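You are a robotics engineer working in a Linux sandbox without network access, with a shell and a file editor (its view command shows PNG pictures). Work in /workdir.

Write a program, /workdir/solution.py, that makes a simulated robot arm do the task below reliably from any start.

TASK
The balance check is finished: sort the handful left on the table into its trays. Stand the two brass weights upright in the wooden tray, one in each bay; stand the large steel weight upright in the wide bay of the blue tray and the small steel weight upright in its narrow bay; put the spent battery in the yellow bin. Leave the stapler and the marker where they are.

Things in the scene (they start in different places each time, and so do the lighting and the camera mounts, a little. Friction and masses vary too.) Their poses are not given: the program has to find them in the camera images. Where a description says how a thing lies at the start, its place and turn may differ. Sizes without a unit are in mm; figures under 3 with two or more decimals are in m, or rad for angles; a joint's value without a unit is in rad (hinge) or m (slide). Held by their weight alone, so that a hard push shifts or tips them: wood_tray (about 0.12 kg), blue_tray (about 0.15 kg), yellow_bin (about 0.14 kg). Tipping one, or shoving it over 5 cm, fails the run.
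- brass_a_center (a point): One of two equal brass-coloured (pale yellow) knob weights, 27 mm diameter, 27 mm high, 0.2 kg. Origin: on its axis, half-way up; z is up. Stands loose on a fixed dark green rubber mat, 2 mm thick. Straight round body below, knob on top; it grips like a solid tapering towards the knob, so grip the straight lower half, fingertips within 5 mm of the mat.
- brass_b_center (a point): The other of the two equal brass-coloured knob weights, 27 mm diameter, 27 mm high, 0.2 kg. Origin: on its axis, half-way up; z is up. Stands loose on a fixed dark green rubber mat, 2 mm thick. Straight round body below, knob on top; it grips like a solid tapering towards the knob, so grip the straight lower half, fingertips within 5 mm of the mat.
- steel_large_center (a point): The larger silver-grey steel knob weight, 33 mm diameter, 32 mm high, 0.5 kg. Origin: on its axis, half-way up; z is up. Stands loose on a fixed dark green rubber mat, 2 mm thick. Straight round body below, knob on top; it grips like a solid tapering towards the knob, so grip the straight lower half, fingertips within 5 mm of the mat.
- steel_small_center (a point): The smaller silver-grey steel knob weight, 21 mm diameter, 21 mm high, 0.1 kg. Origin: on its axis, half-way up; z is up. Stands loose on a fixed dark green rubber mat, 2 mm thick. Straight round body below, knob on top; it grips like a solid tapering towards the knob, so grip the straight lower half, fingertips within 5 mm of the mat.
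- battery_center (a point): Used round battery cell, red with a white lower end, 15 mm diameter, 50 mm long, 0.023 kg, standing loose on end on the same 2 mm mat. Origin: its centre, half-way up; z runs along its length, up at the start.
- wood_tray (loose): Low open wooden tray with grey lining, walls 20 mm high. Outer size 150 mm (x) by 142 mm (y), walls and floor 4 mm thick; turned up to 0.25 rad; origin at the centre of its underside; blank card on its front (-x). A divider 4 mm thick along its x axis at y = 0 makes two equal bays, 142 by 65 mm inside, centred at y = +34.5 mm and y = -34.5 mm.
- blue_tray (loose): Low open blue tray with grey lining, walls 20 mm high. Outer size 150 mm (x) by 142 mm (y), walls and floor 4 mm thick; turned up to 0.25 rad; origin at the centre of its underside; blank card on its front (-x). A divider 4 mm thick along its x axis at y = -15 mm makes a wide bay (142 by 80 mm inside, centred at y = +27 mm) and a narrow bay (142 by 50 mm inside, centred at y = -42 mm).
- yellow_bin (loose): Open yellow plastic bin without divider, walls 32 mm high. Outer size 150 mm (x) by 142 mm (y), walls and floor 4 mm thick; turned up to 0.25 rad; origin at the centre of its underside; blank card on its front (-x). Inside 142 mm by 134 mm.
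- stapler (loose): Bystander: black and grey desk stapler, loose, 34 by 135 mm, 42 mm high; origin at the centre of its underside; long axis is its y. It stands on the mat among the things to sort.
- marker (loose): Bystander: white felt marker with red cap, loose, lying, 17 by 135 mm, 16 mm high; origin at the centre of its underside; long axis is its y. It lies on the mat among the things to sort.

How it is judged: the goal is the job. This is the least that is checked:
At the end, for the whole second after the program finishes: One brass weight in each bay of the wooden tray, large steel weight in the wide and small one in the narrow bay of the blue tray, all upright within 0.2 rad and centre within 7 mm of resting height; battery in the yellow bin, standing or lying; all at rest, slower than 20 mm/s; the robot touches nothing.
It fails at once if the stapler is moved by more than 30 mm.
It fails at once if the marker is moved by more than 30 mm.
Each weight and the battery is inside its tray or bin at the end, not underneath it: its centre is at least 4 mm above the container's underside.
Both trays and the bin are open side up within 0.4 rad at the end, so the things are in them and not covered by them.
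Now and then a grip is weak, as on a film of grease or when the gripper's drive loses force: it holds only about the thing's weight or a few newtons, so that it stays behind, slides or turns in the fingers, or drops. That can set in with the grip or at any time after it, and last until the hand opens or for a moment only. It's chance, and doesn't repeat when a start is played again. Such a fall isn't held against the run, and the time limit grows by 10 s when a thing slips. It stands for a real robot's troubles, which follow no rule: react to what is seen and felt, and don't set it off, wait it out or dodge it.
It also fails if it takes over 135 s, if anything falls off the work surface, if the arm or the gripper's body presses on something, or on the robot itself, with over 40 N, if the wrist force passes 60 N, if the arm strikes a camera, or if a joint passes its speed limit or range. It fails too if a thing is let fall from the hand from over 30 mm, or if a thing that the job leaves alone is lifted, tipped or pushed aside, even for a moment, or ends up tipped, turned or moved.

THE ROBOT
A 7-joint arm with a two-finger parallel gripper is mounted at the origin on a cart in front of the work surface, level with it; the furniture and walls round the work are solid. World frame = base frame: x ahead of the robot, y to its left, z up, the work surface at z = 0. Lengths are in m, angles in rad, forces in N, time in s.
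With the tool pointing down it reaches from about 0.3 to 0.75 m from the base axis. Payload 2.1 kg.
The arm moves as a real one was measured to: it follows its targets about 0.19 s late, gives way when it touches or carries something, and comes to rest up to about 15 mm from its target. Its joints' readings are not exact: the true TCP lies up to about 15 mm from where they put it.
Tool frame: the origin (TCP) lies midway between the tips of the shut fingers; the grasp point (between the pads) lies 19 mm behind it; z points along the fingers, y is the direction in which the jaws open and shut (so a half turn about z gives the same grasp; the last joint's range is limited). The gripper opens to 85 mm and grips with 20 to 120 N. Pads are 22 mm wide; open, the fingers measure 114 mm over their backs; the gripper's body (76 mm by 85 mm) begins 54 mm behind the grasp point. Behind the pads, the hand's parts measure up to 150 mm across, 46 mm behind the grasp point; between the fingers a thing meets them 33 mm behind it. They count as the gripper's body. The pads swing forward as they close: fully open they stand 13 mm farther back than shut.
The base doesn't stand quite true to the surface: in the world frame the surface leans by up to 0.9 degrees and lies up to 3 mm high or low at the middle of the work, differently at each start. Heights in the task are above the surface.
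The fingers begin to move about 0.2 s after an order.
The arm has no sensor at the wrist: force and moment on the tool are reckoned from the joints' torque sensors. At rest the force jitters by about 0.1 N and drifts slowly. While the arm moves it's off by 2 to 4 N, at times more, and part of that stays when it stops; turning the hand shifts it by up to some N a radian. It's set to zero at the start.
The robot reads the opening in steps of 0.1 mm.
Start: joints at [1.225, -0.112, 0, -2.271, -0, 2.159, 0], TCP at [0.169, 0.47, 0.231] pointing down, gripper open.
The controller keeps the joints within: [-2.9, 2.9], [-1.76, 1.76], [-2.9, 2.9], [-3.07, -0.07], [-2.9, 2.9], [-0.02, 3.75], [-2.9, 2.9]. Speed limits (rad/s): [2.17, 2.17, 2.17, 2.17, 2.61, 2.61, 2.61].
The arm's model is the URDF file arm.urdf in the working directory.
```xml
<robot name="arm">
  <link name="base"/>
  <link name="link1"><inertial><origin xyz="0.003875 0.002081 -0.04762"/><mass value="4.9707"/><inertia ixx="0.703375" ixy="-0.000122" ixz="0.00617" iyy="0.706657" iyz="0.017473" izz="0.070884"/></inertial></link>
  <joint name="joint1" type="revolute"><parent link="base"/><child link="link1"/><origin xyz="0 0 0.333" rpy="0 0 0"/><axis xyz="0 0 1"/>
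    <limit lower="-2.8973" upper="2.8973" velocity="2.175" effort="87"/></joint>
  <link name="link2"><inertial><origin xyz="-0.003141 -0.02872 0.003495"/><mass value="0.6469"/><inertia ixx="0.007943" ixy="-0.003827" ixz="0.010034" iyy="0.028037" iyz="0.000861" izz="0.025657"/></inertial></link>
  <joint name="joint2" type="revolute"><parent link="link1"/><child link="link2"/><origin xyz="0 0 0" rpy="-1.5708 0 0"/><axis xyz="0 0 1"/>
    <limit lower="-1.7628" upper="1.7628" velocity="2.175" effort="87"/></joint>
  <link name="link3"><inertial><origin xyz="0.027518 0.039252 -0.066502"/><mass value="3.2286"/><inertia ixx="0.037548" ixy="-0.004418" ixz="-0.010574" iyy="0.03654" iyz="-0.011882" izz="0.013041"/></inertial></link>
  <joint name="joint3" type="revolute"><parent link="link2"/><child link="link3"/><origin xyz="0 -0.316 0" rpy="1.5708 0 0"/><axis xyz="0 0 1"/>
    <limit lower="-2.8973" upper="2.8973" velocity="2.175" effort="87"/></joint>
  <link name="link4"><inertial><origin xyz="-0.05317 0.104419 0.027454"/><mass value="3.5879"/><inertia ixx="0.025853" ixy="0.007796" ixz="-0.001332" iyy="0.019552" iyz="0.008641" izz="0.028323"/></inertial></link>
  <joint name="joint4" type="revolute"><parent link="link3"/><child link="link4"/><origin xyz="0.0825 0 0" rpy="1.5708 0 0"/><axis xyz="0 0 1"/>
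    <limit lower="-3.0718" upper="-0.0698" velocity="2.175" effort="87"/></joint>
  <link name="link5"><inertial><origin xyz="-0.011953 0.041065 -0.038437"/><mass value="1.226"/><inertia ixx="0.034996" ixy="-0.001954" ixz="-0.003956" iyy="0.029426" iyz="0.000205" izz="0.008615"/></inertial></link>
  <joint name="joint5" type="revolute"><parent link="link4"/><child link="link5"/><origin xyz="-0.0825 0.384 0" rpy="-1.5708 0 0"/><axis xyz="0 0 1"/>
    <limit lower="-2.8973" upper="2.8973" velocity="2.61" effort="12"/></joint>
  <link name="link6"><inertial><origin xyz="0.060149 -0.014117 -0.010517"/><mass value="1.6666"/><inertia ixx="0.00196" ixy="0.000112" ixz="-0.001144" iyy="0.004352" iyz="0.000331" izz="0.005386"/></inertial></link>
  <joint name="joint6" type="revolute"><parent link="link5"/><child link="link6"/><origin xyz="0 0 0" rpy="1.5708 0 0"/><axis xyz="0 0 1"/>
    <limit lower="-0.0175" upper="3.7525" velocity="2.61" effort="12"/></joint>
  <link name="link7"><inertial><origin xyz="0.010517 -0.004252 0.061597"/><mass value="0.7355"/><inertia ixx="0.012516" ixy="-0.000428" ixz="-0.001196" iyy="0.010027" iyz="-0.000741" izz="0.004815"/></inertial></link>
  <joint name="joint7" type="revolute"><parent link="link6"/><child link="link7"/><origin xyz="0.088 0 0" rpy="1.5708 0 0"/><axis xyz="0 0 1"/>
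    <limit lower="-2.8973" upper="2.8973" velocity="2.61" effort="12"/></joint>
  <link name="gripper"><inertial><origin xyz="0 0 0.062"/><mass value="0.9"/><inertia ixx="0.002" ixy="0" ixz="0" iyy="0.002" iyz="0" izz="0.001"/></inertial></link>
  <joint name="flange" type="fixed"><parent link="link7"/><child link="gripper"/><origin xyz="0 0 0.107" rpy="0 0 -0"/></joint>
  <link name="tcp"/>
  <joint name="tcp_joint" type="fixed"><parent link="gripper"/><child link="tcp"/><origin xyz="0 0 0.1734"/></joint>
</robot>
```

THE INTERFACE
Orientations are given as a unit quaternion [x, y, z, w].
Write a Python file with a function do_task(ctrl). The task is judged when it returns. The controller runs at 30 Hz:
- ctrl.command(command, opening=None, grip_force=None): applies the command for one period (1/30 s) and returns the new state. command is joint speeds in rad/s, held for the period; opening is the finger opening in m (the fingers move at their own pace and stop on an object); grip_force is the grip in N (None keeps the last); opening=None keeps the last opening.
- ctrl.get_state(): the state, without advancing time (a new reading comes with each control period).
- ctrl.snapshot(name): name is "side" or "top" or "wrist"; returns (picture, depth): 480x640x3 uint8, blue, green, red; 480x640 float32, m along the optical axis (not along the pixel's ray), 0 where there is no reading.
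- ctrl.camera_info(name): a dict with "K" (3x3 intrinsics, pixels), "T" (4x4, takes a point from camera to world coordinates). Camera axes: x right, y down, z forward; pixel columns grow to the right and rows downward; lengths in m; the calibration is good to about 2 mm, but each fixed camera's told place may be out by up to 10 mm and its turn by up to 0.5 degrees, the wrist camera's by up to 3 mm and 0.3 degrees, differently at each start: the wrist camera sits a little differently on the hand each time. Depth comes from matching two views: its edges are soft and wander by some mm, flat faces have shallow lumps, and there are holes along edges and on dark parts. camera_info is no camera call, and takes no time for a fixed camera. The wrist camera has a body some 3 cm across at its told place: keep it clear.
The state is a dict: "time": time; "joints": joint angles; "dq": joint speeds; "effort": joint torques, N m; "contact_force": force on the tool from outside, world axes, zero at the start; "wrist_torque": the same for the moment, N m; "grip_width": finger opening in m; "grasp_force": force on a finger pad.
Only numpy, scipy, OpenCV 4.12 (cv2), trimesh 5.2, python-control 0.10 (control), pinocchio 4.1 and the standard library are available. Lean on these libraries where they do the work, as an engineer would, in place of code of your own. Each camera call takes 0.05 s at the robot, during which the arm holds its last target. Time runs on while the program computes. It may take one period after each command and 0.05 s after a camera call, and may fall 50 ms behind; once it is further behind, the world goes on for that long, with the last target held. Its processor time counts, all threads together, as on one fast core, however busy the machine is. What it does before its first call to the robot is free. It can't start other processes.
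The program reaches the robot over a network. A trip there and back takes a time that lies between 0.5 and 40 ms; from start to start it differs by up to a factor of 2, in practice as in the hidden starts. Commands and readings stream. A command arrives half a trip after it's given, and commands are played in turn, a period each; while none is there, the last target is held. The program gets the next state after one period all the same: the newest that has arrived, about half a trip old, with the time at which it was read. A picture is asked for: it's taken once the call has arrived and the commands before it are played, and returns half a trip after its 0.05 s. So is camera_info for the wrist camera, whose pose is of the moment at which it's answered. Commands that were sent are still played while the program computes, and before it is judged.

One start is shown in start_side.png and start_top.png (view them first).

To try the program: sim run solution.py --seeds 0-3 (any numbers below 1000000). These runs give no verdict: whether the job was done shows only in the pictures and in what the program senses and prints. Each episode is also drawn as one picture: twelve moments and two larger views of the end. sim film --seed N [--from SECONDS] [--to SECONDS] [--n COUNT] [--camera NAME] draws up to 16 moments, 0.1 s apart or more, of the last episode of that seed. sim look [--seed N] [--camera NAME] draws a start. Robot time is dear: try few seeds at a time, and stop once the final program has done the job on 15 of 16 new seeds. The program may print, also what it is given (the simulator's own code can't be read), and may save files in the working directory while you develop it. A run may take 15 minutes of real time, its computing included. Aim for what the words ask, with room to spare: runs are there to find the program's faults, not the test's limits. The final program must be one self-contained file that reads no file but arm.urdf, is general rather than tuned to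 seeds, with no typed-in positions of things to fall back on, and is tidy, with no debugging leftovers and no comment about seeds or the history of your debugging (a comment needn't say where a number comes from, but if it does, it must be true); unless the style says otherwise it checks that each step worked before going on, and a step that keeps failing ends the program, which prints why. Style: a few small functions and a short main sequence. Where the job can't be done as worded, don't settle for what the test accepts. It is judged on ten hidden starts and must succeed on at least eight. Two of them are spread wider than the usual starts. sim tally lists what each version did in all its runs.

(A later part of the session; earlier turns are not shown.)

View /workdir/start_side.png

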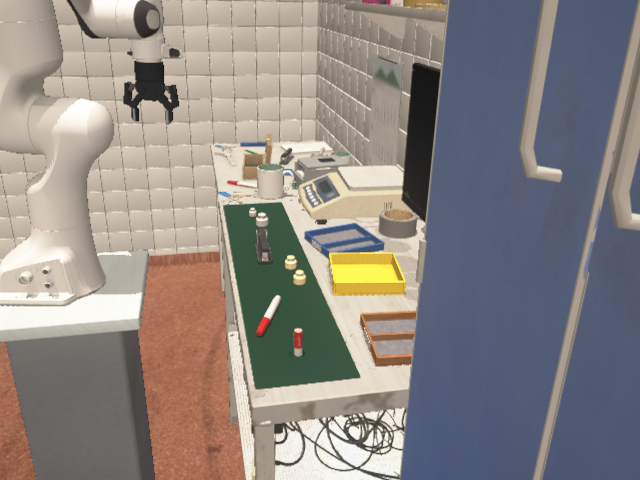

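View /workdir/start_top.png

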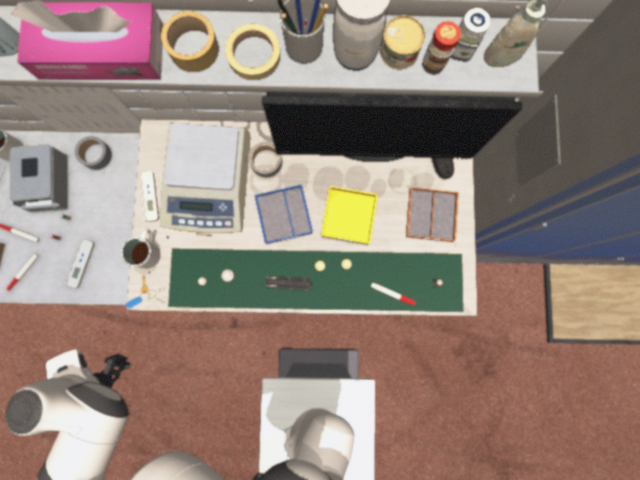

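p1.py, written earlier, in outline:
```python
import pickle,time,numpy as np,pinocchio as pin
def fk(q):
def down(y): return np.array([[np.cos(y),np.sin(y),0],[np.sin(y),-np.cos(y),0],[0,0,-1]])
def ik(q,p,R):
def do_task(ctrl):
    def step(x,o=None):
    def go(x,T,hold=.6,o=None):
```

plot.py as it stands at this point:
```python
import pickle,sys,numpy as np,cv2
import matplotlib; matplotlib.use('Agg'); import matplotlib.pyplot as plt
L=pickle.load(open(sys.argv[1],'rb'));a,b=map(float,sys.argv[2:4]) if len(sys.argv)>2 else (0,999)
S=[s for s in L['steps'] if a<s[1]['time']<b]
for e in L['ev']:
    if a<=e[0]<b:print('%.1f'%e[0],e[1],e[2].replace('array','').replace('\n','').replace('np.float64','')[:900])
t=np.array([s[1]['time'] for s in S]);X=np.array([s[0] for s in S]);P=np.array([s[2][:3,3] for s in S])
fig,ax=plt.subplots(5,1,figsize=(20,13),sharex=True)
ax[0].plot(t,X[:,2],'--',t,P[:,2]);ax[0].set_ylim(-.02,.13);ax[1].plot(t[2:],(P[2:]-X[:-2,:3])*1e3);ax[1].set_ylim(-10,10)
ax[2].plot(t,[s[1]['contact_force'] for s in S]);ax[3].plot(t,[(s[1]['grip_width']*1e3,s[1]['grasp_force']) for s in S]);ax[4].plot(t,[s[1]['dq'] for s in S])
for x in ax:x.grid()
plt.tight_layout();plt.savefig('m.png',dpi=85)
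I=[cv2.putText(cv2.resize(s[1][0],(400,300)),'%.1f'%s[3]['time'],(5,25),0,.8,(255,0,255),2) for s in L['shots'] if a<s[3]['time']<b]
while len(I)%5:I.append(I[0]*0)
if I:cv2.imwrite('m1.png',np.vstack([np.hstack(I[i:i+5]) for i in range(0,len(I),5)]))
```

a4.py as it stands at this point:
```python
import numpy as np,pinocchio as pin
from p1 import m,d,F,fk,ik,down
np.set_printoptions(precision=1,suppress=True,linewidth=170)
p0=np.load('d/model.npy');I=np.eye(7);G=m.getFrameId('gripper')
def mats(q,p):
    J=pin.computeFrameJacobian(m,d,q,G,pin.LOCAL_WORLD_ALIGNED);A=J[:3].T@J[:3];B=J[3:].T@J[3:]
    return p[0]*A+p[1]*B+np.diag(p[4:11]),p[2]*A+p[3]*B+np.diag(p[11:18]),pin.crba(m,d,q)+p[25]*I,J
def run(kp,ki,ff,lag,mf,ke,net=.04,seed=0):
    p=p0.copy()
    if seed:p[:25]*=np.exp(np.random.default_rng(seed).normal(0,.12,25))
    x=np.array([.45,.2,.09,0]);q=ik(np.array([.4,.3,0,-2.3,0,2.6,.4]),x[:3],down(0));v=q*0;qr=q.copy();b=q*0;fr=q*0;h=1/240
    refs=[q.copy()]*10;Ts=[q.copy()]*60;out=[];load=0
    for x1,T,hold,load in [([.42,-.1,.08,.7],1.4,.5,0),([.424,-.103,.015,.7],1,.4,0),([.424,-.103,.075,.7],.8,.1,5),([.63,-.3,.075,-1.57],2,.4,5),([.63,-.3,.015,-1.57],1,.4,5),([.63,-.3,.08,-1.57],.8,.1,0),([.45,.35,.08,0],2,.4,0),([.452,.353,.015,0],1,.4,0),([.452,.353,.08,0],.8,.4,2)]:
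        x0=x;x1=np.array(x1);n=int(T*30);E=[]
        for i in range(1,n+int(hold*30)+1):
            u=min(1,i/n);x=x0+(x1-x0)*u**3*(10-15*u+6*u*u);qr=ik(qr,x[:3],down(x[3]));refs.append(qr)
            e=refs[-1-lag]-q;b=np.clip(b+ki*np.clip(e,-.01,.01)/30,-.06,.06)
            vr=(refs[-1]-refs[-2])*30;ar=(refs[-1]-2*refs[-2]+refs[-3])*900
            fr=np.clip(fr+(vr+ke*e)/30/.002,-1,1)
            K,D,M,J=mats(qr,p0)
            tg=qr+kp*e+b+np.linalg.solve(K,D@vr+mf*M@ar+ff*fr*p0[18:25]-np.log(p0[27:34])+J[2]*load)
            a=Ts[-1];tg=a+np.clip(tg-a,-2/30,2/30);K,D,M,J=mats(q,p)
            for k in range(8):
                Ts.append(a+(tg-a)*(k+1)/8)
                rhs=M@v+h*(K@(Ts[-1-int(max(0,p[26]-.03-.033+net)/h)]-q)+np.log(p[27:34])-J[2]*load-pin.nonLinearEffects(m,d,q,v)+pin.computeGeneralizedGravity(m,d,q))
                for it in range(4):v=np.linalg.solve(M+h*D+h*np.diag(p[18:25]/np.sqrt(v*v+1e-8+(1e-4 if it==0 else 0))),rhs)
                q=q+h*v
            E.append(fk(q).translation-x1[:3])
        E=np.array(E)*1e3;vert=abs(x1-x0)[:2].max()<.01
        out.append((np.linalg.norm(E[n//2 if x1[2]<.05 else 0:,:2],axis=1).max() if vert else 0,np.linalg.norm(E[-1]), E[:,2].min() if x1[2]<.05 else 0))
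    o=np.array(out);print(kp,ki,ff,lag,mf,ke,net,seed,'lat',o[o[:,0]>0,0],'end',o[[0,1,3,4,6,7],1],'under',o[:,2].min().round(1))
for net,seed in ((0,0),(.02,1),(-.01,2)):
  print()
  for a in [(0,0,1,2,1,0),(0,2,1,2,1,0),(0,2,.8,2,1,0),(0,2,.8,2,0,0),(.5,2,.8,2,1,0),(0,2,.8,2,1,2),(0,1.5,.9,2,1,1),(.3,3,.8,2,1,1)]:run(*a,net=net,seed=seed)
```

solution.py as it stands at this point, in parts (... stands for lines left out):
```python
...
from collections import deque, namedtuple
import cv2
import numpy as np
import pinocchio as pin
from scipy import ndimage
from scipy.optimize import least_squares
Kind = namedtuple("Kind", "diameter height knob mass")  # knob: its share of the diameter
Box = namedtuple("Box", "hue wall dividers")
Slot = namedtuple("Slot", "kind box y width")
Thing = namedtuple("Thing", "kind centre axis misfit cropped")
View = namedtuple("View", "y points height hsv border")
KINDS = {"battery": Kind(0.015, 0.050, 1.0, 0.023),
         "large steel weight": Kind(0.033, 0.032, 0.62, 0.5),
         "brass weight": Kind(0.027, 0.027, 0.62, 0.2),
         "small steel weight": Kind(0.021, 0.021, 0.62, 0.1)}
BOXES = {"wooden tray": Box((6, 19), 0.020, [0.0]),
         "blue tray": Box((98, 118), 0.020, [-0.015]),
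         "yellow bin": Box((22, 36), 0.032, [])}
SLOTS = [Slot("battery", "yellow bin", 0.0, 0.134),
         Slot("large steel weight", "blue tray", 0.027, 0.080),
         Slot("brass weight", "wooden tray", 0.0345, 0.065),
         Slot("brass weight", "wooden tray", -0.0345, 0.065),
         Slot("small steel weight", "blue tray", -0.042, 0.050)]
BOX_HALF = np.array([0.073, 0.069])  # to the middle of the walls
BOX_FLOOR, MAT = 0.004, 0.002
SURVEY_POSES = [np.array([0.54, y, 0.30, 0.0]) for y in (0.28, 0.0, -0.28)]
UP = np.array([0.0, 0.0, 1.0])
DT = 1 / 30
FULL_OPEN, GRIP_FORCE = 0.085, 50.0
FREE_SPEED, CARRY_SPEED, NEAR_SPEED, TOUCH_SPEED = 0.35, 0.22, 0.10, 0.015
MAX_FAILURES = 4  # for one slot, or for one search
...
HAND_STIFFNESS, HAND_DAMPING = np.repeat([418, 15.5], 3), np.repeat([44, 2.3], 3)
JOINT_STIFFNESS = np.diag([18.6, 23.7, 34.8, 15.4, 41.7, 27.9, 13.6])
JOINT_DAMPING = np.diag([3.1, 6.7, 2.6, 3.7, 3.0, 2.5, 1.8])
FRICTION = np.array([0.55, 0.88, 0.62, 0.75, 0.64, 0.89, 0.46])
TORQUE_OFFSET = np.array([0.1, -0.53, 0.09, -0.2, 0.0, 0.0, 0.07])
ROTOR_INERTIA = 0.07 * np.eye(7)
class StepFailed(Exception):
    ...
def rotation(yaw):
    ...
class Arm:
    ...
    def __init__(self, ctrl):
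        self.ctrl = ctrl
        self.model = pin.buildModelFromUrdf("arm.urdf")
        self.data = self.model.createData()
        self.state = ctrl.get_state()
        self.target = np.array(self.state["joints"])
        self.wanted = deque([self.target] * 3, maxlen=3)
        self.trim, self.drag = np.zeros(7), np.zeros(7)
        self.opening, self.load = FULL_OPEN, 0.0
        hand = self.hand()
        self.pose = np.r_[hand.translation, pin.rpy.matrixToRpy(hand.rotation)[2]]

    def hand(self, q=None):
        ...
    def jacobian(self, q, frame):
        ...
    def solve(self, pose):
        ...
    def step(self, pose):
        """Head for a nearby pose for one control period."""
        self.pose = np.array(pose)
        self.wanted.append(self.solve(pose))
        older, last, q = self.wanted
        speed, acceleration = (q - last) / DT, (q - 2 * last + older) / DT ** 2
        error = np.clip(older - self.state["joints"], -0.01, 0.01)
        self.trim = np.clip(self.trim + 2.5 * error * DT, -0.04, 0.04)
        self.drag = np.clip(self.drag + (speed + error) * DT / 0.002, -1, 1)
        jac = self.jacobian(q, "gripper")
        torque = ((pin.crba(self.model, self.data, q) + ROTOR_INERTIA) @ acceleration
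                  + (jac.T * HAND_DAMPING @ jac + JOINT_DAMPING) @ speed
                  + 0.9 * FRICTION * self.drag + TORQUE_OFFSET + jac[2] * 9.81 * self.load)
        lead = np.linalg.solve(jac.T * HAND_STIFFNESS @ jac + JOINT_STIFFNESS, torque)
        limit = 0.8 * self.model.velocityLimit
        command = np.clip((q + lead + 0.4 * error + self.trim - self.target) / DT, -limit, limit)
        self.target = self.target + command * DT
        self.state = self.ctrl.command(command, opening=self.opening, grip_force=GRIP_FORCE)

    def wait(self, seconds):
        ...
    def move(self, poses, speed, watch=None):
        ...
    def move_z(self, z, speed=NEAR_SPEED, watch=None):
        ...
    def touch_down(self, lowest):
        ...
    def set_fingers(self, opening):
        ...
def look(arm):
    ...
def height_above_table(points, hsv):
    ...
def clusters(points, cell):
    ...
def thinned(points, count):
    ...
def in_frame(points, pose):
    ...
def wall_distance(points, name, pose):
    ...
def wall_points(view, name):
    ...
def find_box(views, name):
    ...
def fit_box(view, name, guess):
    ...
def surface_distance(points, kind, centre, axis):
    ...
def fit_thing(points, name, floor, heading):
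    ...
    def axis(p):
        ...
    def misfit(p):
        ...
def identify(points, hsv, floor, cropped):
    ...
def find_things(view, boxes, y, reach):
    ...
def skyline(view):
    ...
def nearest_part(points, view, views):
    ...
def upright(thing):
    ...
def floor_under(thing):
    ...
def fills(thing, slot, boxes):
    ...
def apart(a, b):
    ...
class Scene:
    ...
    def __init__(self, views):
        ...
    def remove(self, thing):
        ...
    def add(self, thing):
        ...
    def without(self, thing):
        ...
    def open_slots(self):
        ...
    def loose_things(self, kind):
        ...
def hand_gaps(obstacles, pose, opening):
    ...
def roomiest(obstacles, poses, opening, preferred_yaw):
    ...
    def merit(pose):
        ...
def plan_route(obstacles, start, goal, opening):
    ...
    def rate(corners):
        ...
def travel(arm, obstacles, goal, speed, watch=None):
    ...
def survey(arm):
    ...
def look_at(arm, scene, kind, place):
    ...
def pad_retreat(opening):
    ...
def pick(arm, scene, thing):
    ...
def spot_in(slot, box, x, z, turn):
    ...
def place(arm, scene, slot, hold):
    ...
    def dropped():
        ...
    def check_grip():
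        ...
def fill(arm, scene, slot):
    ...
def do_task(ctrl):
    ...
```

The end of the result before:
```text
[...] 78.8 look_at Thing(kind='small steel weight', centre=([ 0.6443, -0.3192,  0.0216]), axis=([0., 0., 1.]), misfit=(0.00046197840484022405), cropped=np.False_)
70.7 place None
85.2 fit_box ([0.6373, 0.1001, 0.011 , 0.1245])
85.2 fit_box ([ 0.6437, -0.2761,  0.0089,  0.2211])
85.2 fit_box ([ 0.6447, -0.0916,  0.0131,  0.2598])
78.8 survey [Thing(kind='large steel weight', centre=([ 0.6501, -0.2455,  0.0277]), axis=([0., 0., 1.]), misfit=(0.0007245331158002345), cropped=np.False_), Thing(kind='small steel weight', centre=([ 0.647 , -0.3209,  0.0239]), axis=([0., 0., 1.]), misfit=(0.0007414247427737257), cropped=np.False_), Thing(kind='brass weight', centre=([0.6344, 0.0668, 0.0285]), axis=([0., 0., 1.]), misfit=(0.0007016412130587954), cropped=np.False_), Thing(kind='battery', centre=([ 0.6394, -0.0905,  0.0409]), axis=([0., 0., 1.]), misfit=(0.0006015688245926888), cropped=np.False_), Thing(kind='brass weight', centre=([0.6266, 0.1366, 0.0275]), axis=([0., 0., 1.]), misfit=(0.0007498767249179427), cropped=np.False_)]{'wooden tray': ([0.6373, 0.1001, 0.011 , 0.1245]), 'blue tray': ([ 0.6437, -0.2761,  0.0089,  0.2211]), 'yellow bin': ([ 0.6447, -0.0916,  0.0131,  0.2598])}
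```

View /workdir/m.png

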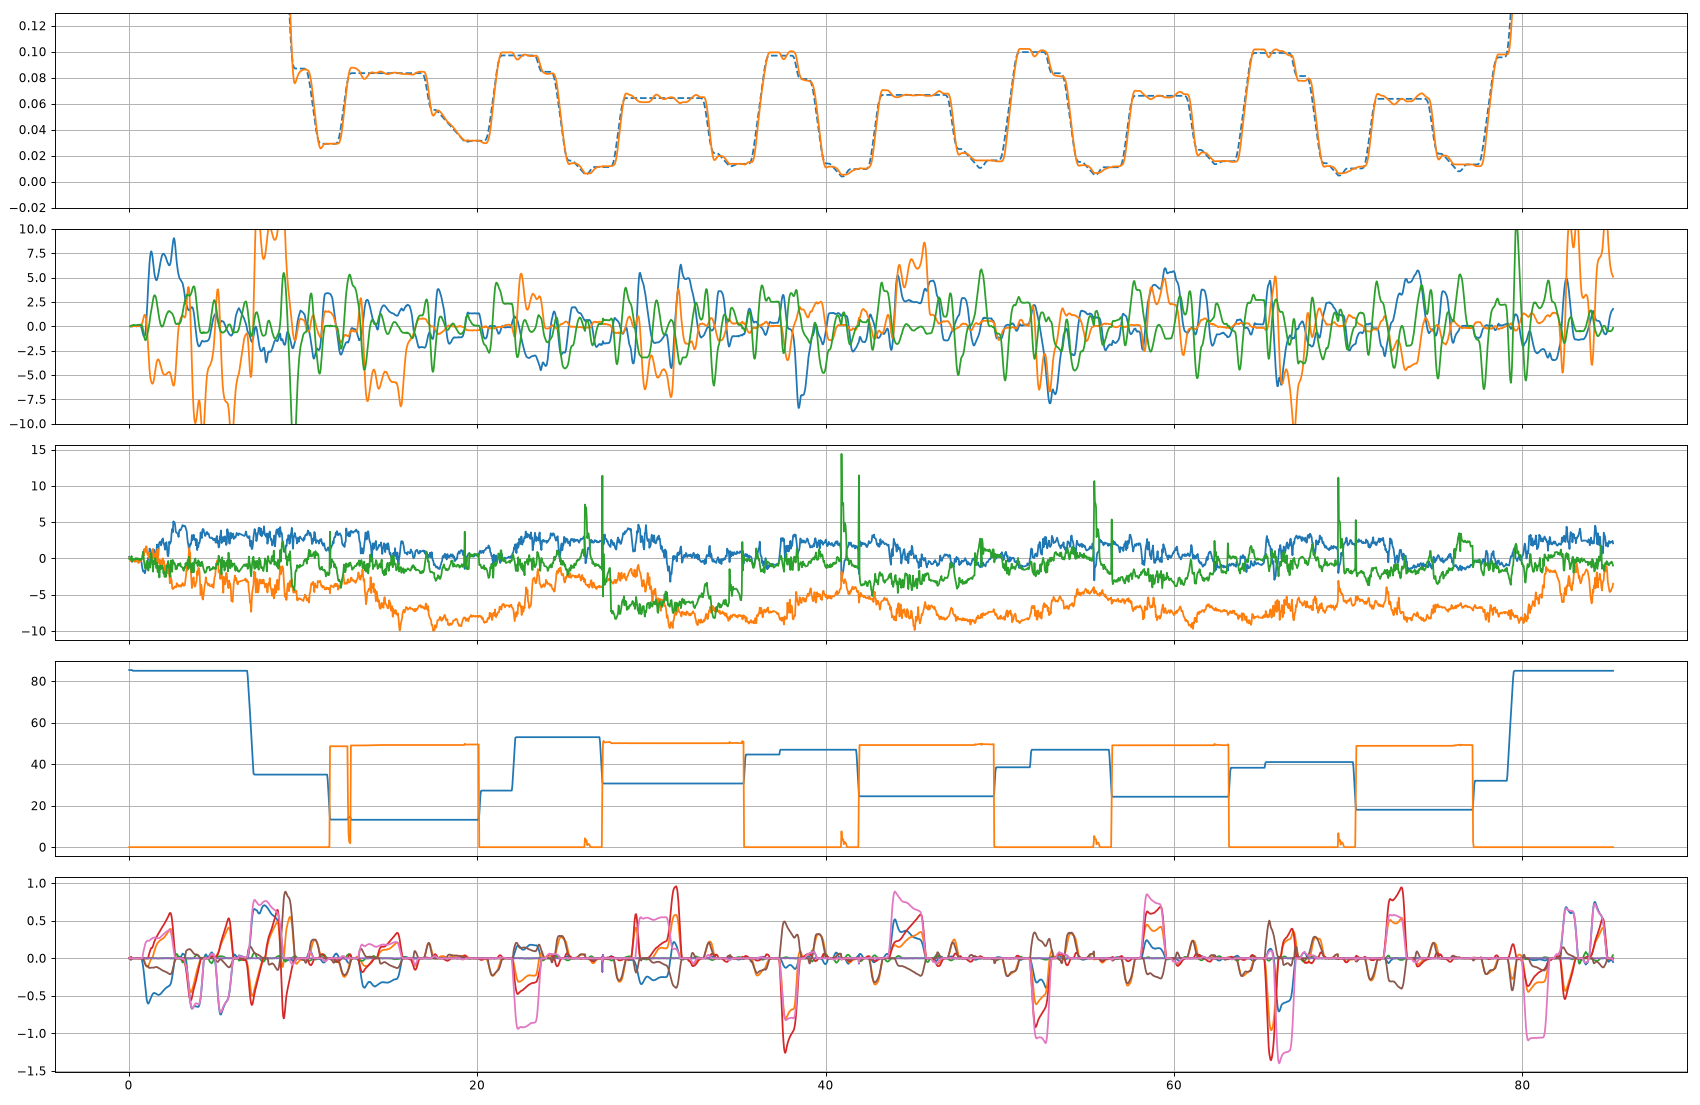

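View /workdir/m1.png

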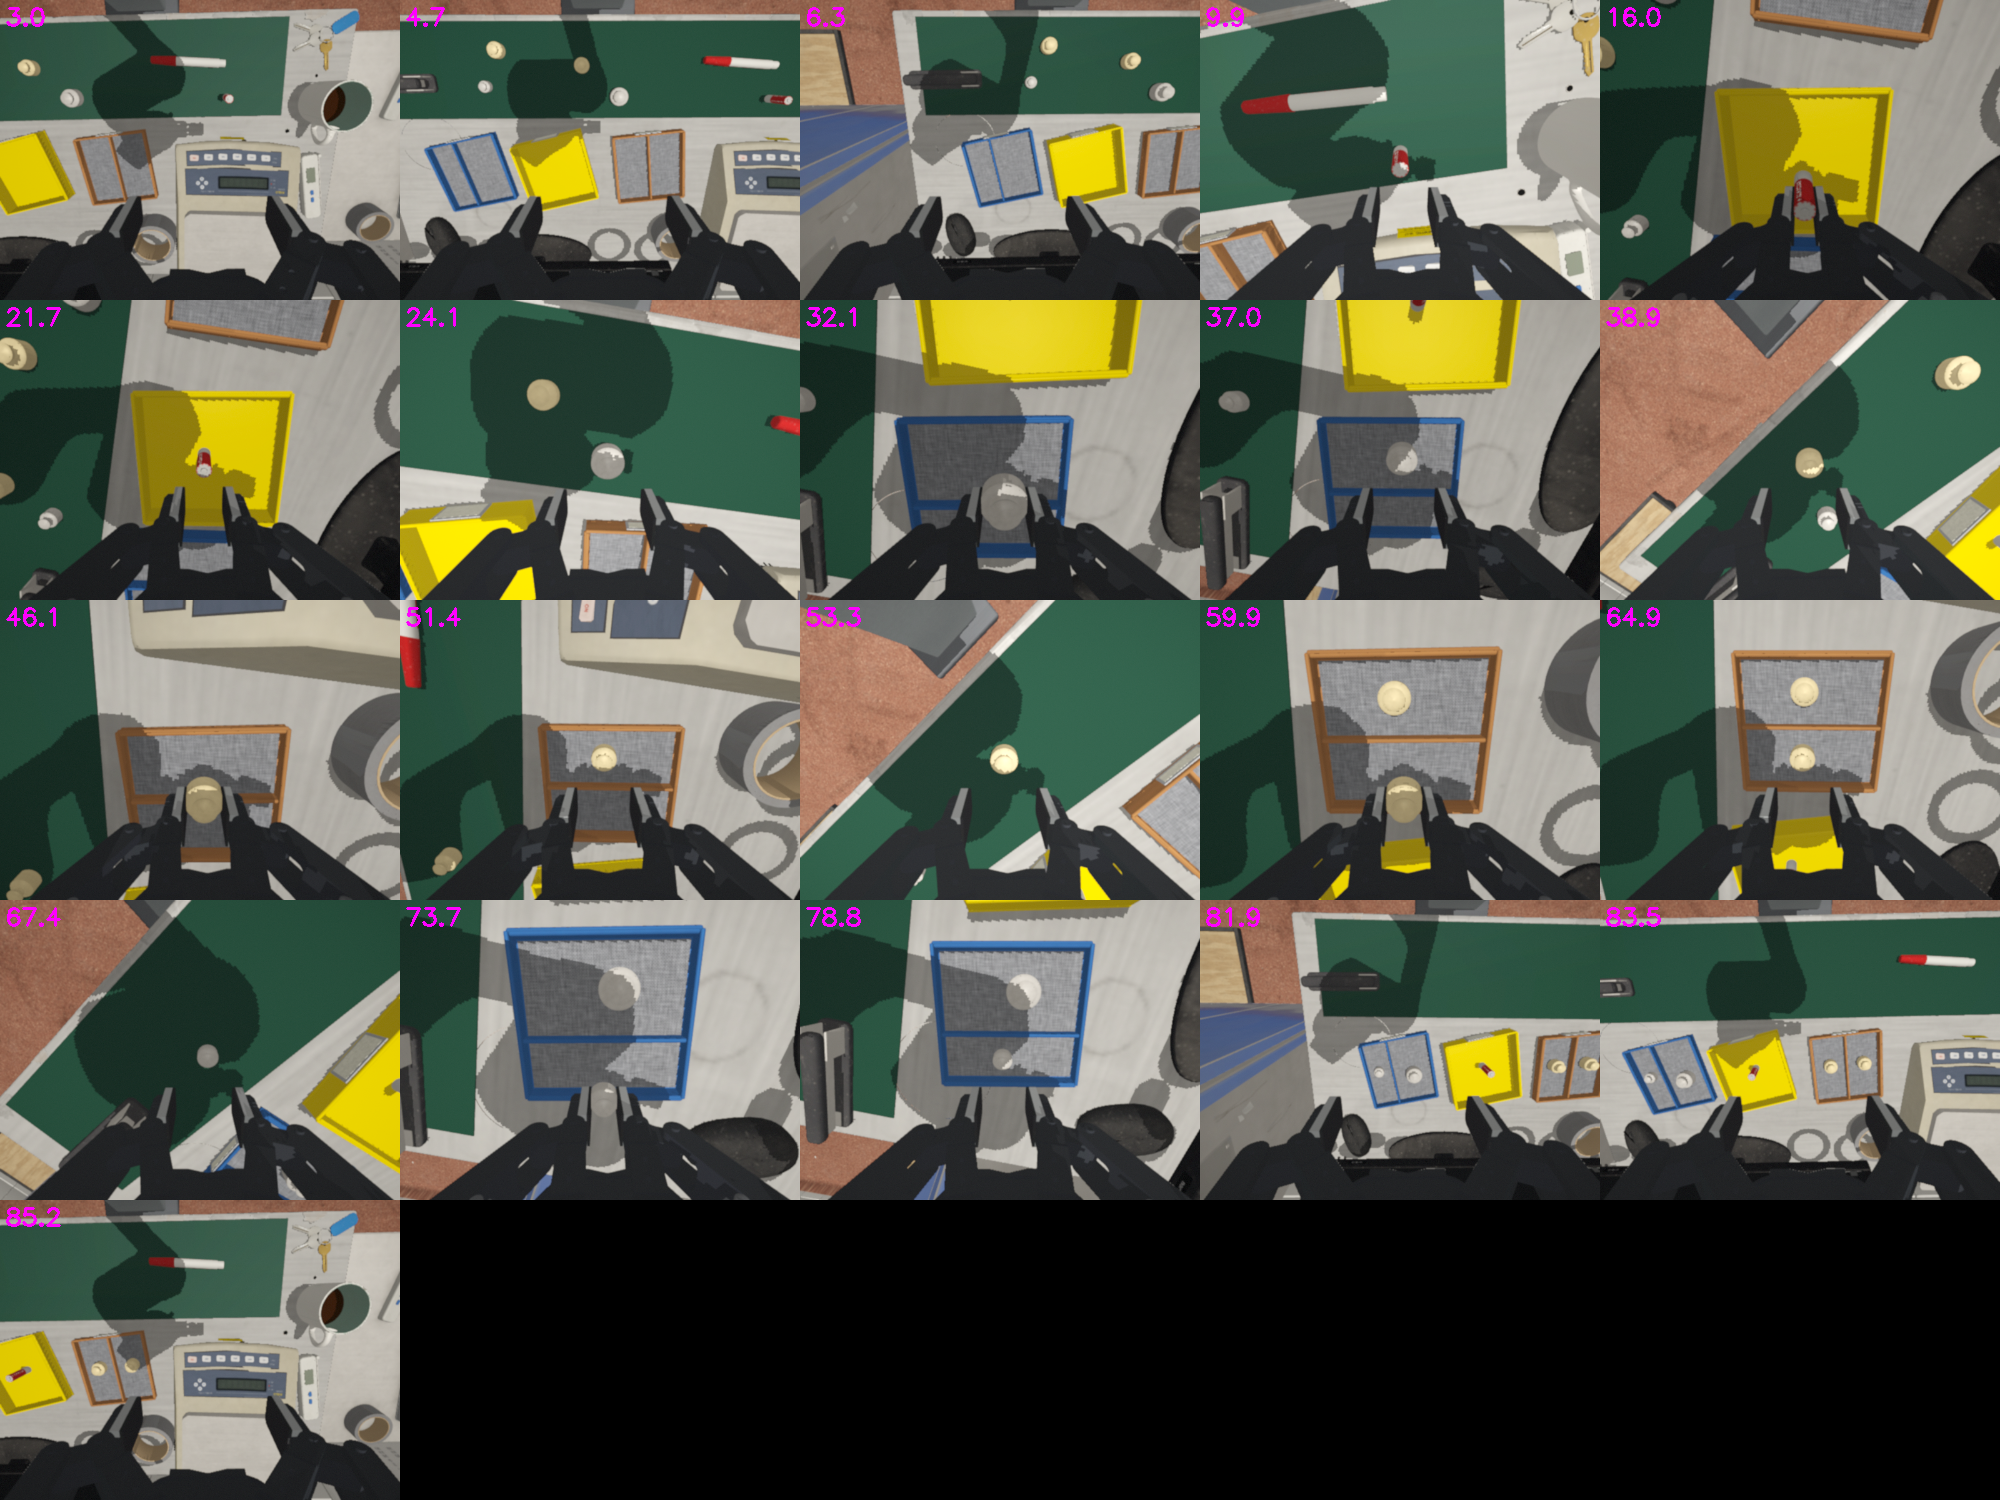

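```bash
cd /workdir; cat > a7.py <<'E'
import pickle,sys,glob,numpy as np,pinocchio as pin,itertools
from multiprocessing import Pool
from p1 import m,d,fk
np.set_printoptions(precision=1,suppress=True,linewidth=170)
L=pickle.load(open('d/r19615933.pkl','rb'));St=L['steps'][:1400]
p0=np.load('d/model.npy');I=np.eye(7);G=m.getFrameId('gripper')
class Fake:
    def __init__(s,delay):s.q=St[0][1]['joints'].copy();s.v=s.q*0;s.T=[s.q.copy()]*99;s.n=int(delay*240);s.arm=None
    def get_state(s):return dict(joints=s.q.copy())
    def command(s,c,**k):
        p=p0;h=1/240;q,v=s.q,s.v
        J=pin.computeFrameJacobian(m,d,q,G,pin.LOCAL_WORLD_ALIGNED);A=J[:3].T@J[:3];B=J[3:].T@J[3:]
        K,D,M=p[0]*A+p[1]*B+np.diag(p[4:11]),p[2]*A+p[3]*B+np.diag(p[11:18]),pin.crba(m,d,q)+p[25]*I
        N=pin.nonLinearEffects(m,d,q,v)-pin.computeGeneralizedGravity(m,d,q)
        for k in range(8):
            s.T.append(s.T[-1]+c*h);rhs=M@v+h*(K@(s.T[-1-s.n]-q)+np.log(p[27:34])-N)
            for it in range(4):v=np.linalg.solve(M+h*D+h*np.diag(p[18:25]/np.sqrt(v*v+1e-8+(1e-4 if it==0 else 0))),rhs)
            q=q+h*v
        s.q,s.v=q,v;return s.get_state()
X=np.array([s[0] for s in St]);R=np.array([s[2][:3,3] for s in St])
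def stats(P):
    rest=np.r_[False,abs(np.diff(X,axis=0)).max(1)<1e-7];rest&=np.roll(rest,3);low=X[:,2]<.05
    lat=np.linalg.norm((P-np.roll(X,3,0)[:,:3])[low,:2],axis=1)
    return np.array([np.linalg.norm(P-X[:,:3],axis=1)[rest].mean(),lat.mean(),lat.max(),np.max([X[max(0,i-15):i+1,2].min()-P[i,2] for i in np.flatnonzero(low)]),abs(P-R).mean()])*1e3
def run(a):
    delay,lag,kp,ki,ff=a
    s=open('solution.py').read().replace('[self.target] * 3, maxlen=3',f'[self.target] * {lag+1}, maxlen={lag+1}').replace('older, last, q = self.wanted','*_, older, last, q = self.wanted').replace('np.clip(older -','np.clip(self.wanted[0] -').replace('2.5 * error',f'{ki} * error').replace('0.4 * error',f'{kp} * error').replace('0.9 * FRICTION',f'{ff} * FRICTION')
    g={};exec(s,g);arm=g['Arm'](Fake(delay));P=[]
    for x in X:arm.step(x);P.append(arm.hand().translation)
    return a,stats(np.array(P))
print('real',stats(R))
for k in range(1,6):print(k,np.sqrt(np.mean((R[k:]-X[:-k,:3])**2))*1e3)
with Pool(4) as P:
    for r in P.map(run,[(dl,2,.4,2.5,.9) for dl in (.04,.06,.08,.1)]+[(dl,lag,kp,ki,ff) for lag in (3,4) for kp,ki,ff in ((.4,2.5,.9),(.2,1.5,.9),(.4,1.5,.9),(.4,1.5,1)) for dl in (.06,.08,.11)]):print(*r)
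E
OMP_NUM_THREADS=1 python a7.py; python plot.py d/r19615933.pkl 37 52 >/dev/null
```

View /workdir/m.png

```text
real [2.8 1.5 3.9 5.3 0. ]
1 2.6807061471470504
2 2.8806661782384553
3 4.925567454016733
4 7.421735513340898
5 10.032561294260192
(0.04, 2, 0.4, 2.5, 0.9) [0.9 0.8 2.4 1.3 1.5]
(0.06, 2, 0.4, 2.5, 0.9) [2.  1.  3.2 2.9 0.9]
(0.08, 2, 0.4, 2.5, 0.9) [3.4 1.3 4.1 4.4 0.9]
(0.1, 2, 0.4, 2.5, 0.9) [4.8 1.4 4.5 5.9 1.9]
(0.06, 3, 0.4, 2.5, 0.9) [1.  0.7 2.2 0.4 1.8]
(0.08, 3, 0.4, 2.5, 0.9) [1.4 0.9 2.5 2.3 1.6]
(0.11, 3, 0.4, 2.5, 0.9) [3.5 1.3 3.7 4.2 2. ]
(0.06, 3, 0.2, 1.5, 0.9) [1.1 0.8 2.3 0.5 1.8]
(0.08, 3, 0.2, 1.5, 0.9) [1.4 0.8 2.5 1.8 1.6]
(0.11, 3, 0.2, 1.5, 0.9) [2.9 1.  3.5 3.6 2.4]
(0.06, 3, 0.4, 1.5, 0.9) [1.  0.7 2.  0.4 1.8]
(0.08, 3, 0.4, 1.5, 0.9) [1.2 0.8 2.5 1.8 1.6]
(0.11, 3, 0.4, 1.5, 0.9) [2.6 1.1 3.6 3.7 2.2]
(0.06, 3, 0.4, 1.5, 1) [1.1 0.8 2.6 0.3 1.8]
(0.08, 3, 0.4, 1.5, 1) [1.4 0.9 2.7 1.7 1.6]
(0.11, 3, 0.4, 1.5, 1) [3.1 1.1 4.2 3.6 2. ]
(0.06, 4, 0.4, 2.5, 0.9) [2.5 0.6 1.6 0.2 2.9]
(0.08, 4, 0.4, 2.5, 0.9) [1.7 0.6 1.5 0.2 2.8]
(0.11, 4, 0.4, 2.5, 0.9) [1.4 1.1 2.4 2.2 2.7]
(0.06, 4, 0.2, 1.5, 0.9) [2.5 0.7 1.8 0.3 2.6]
(0.08, 4, 0.2, 1.5, 0.9) [1.7 0.8 1.9 0.4 2.7]
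(0.11, 4, 0.2, 1.5, 0.9) [1.3 0.8 2.4 1.7 2.7]
(0.06, 4, 0.4, 1.5, 0.9) [2.3 0.6 1.8 0.3 2.7]
(0.08, 4, 0.4, 1.5, 0.9) [1.5 0.7 1.9 0.4 2.7]
(0.11, 4, 0.4, 1.5, 0.9) [1.2 0.9 2.5 1.7 2.7]
(0.06, 4, 0.4, 1.5, 1) [2.3 0.7 1.7 0.  2.6]
(0.08, 4, 0.4, 1.5, 1) [1.6 0.8 1.9 0.  2.6]
(0.11, 4, 0.4, 1.5, 1) [1.4 1.  2.3 1.8 2.7]
```

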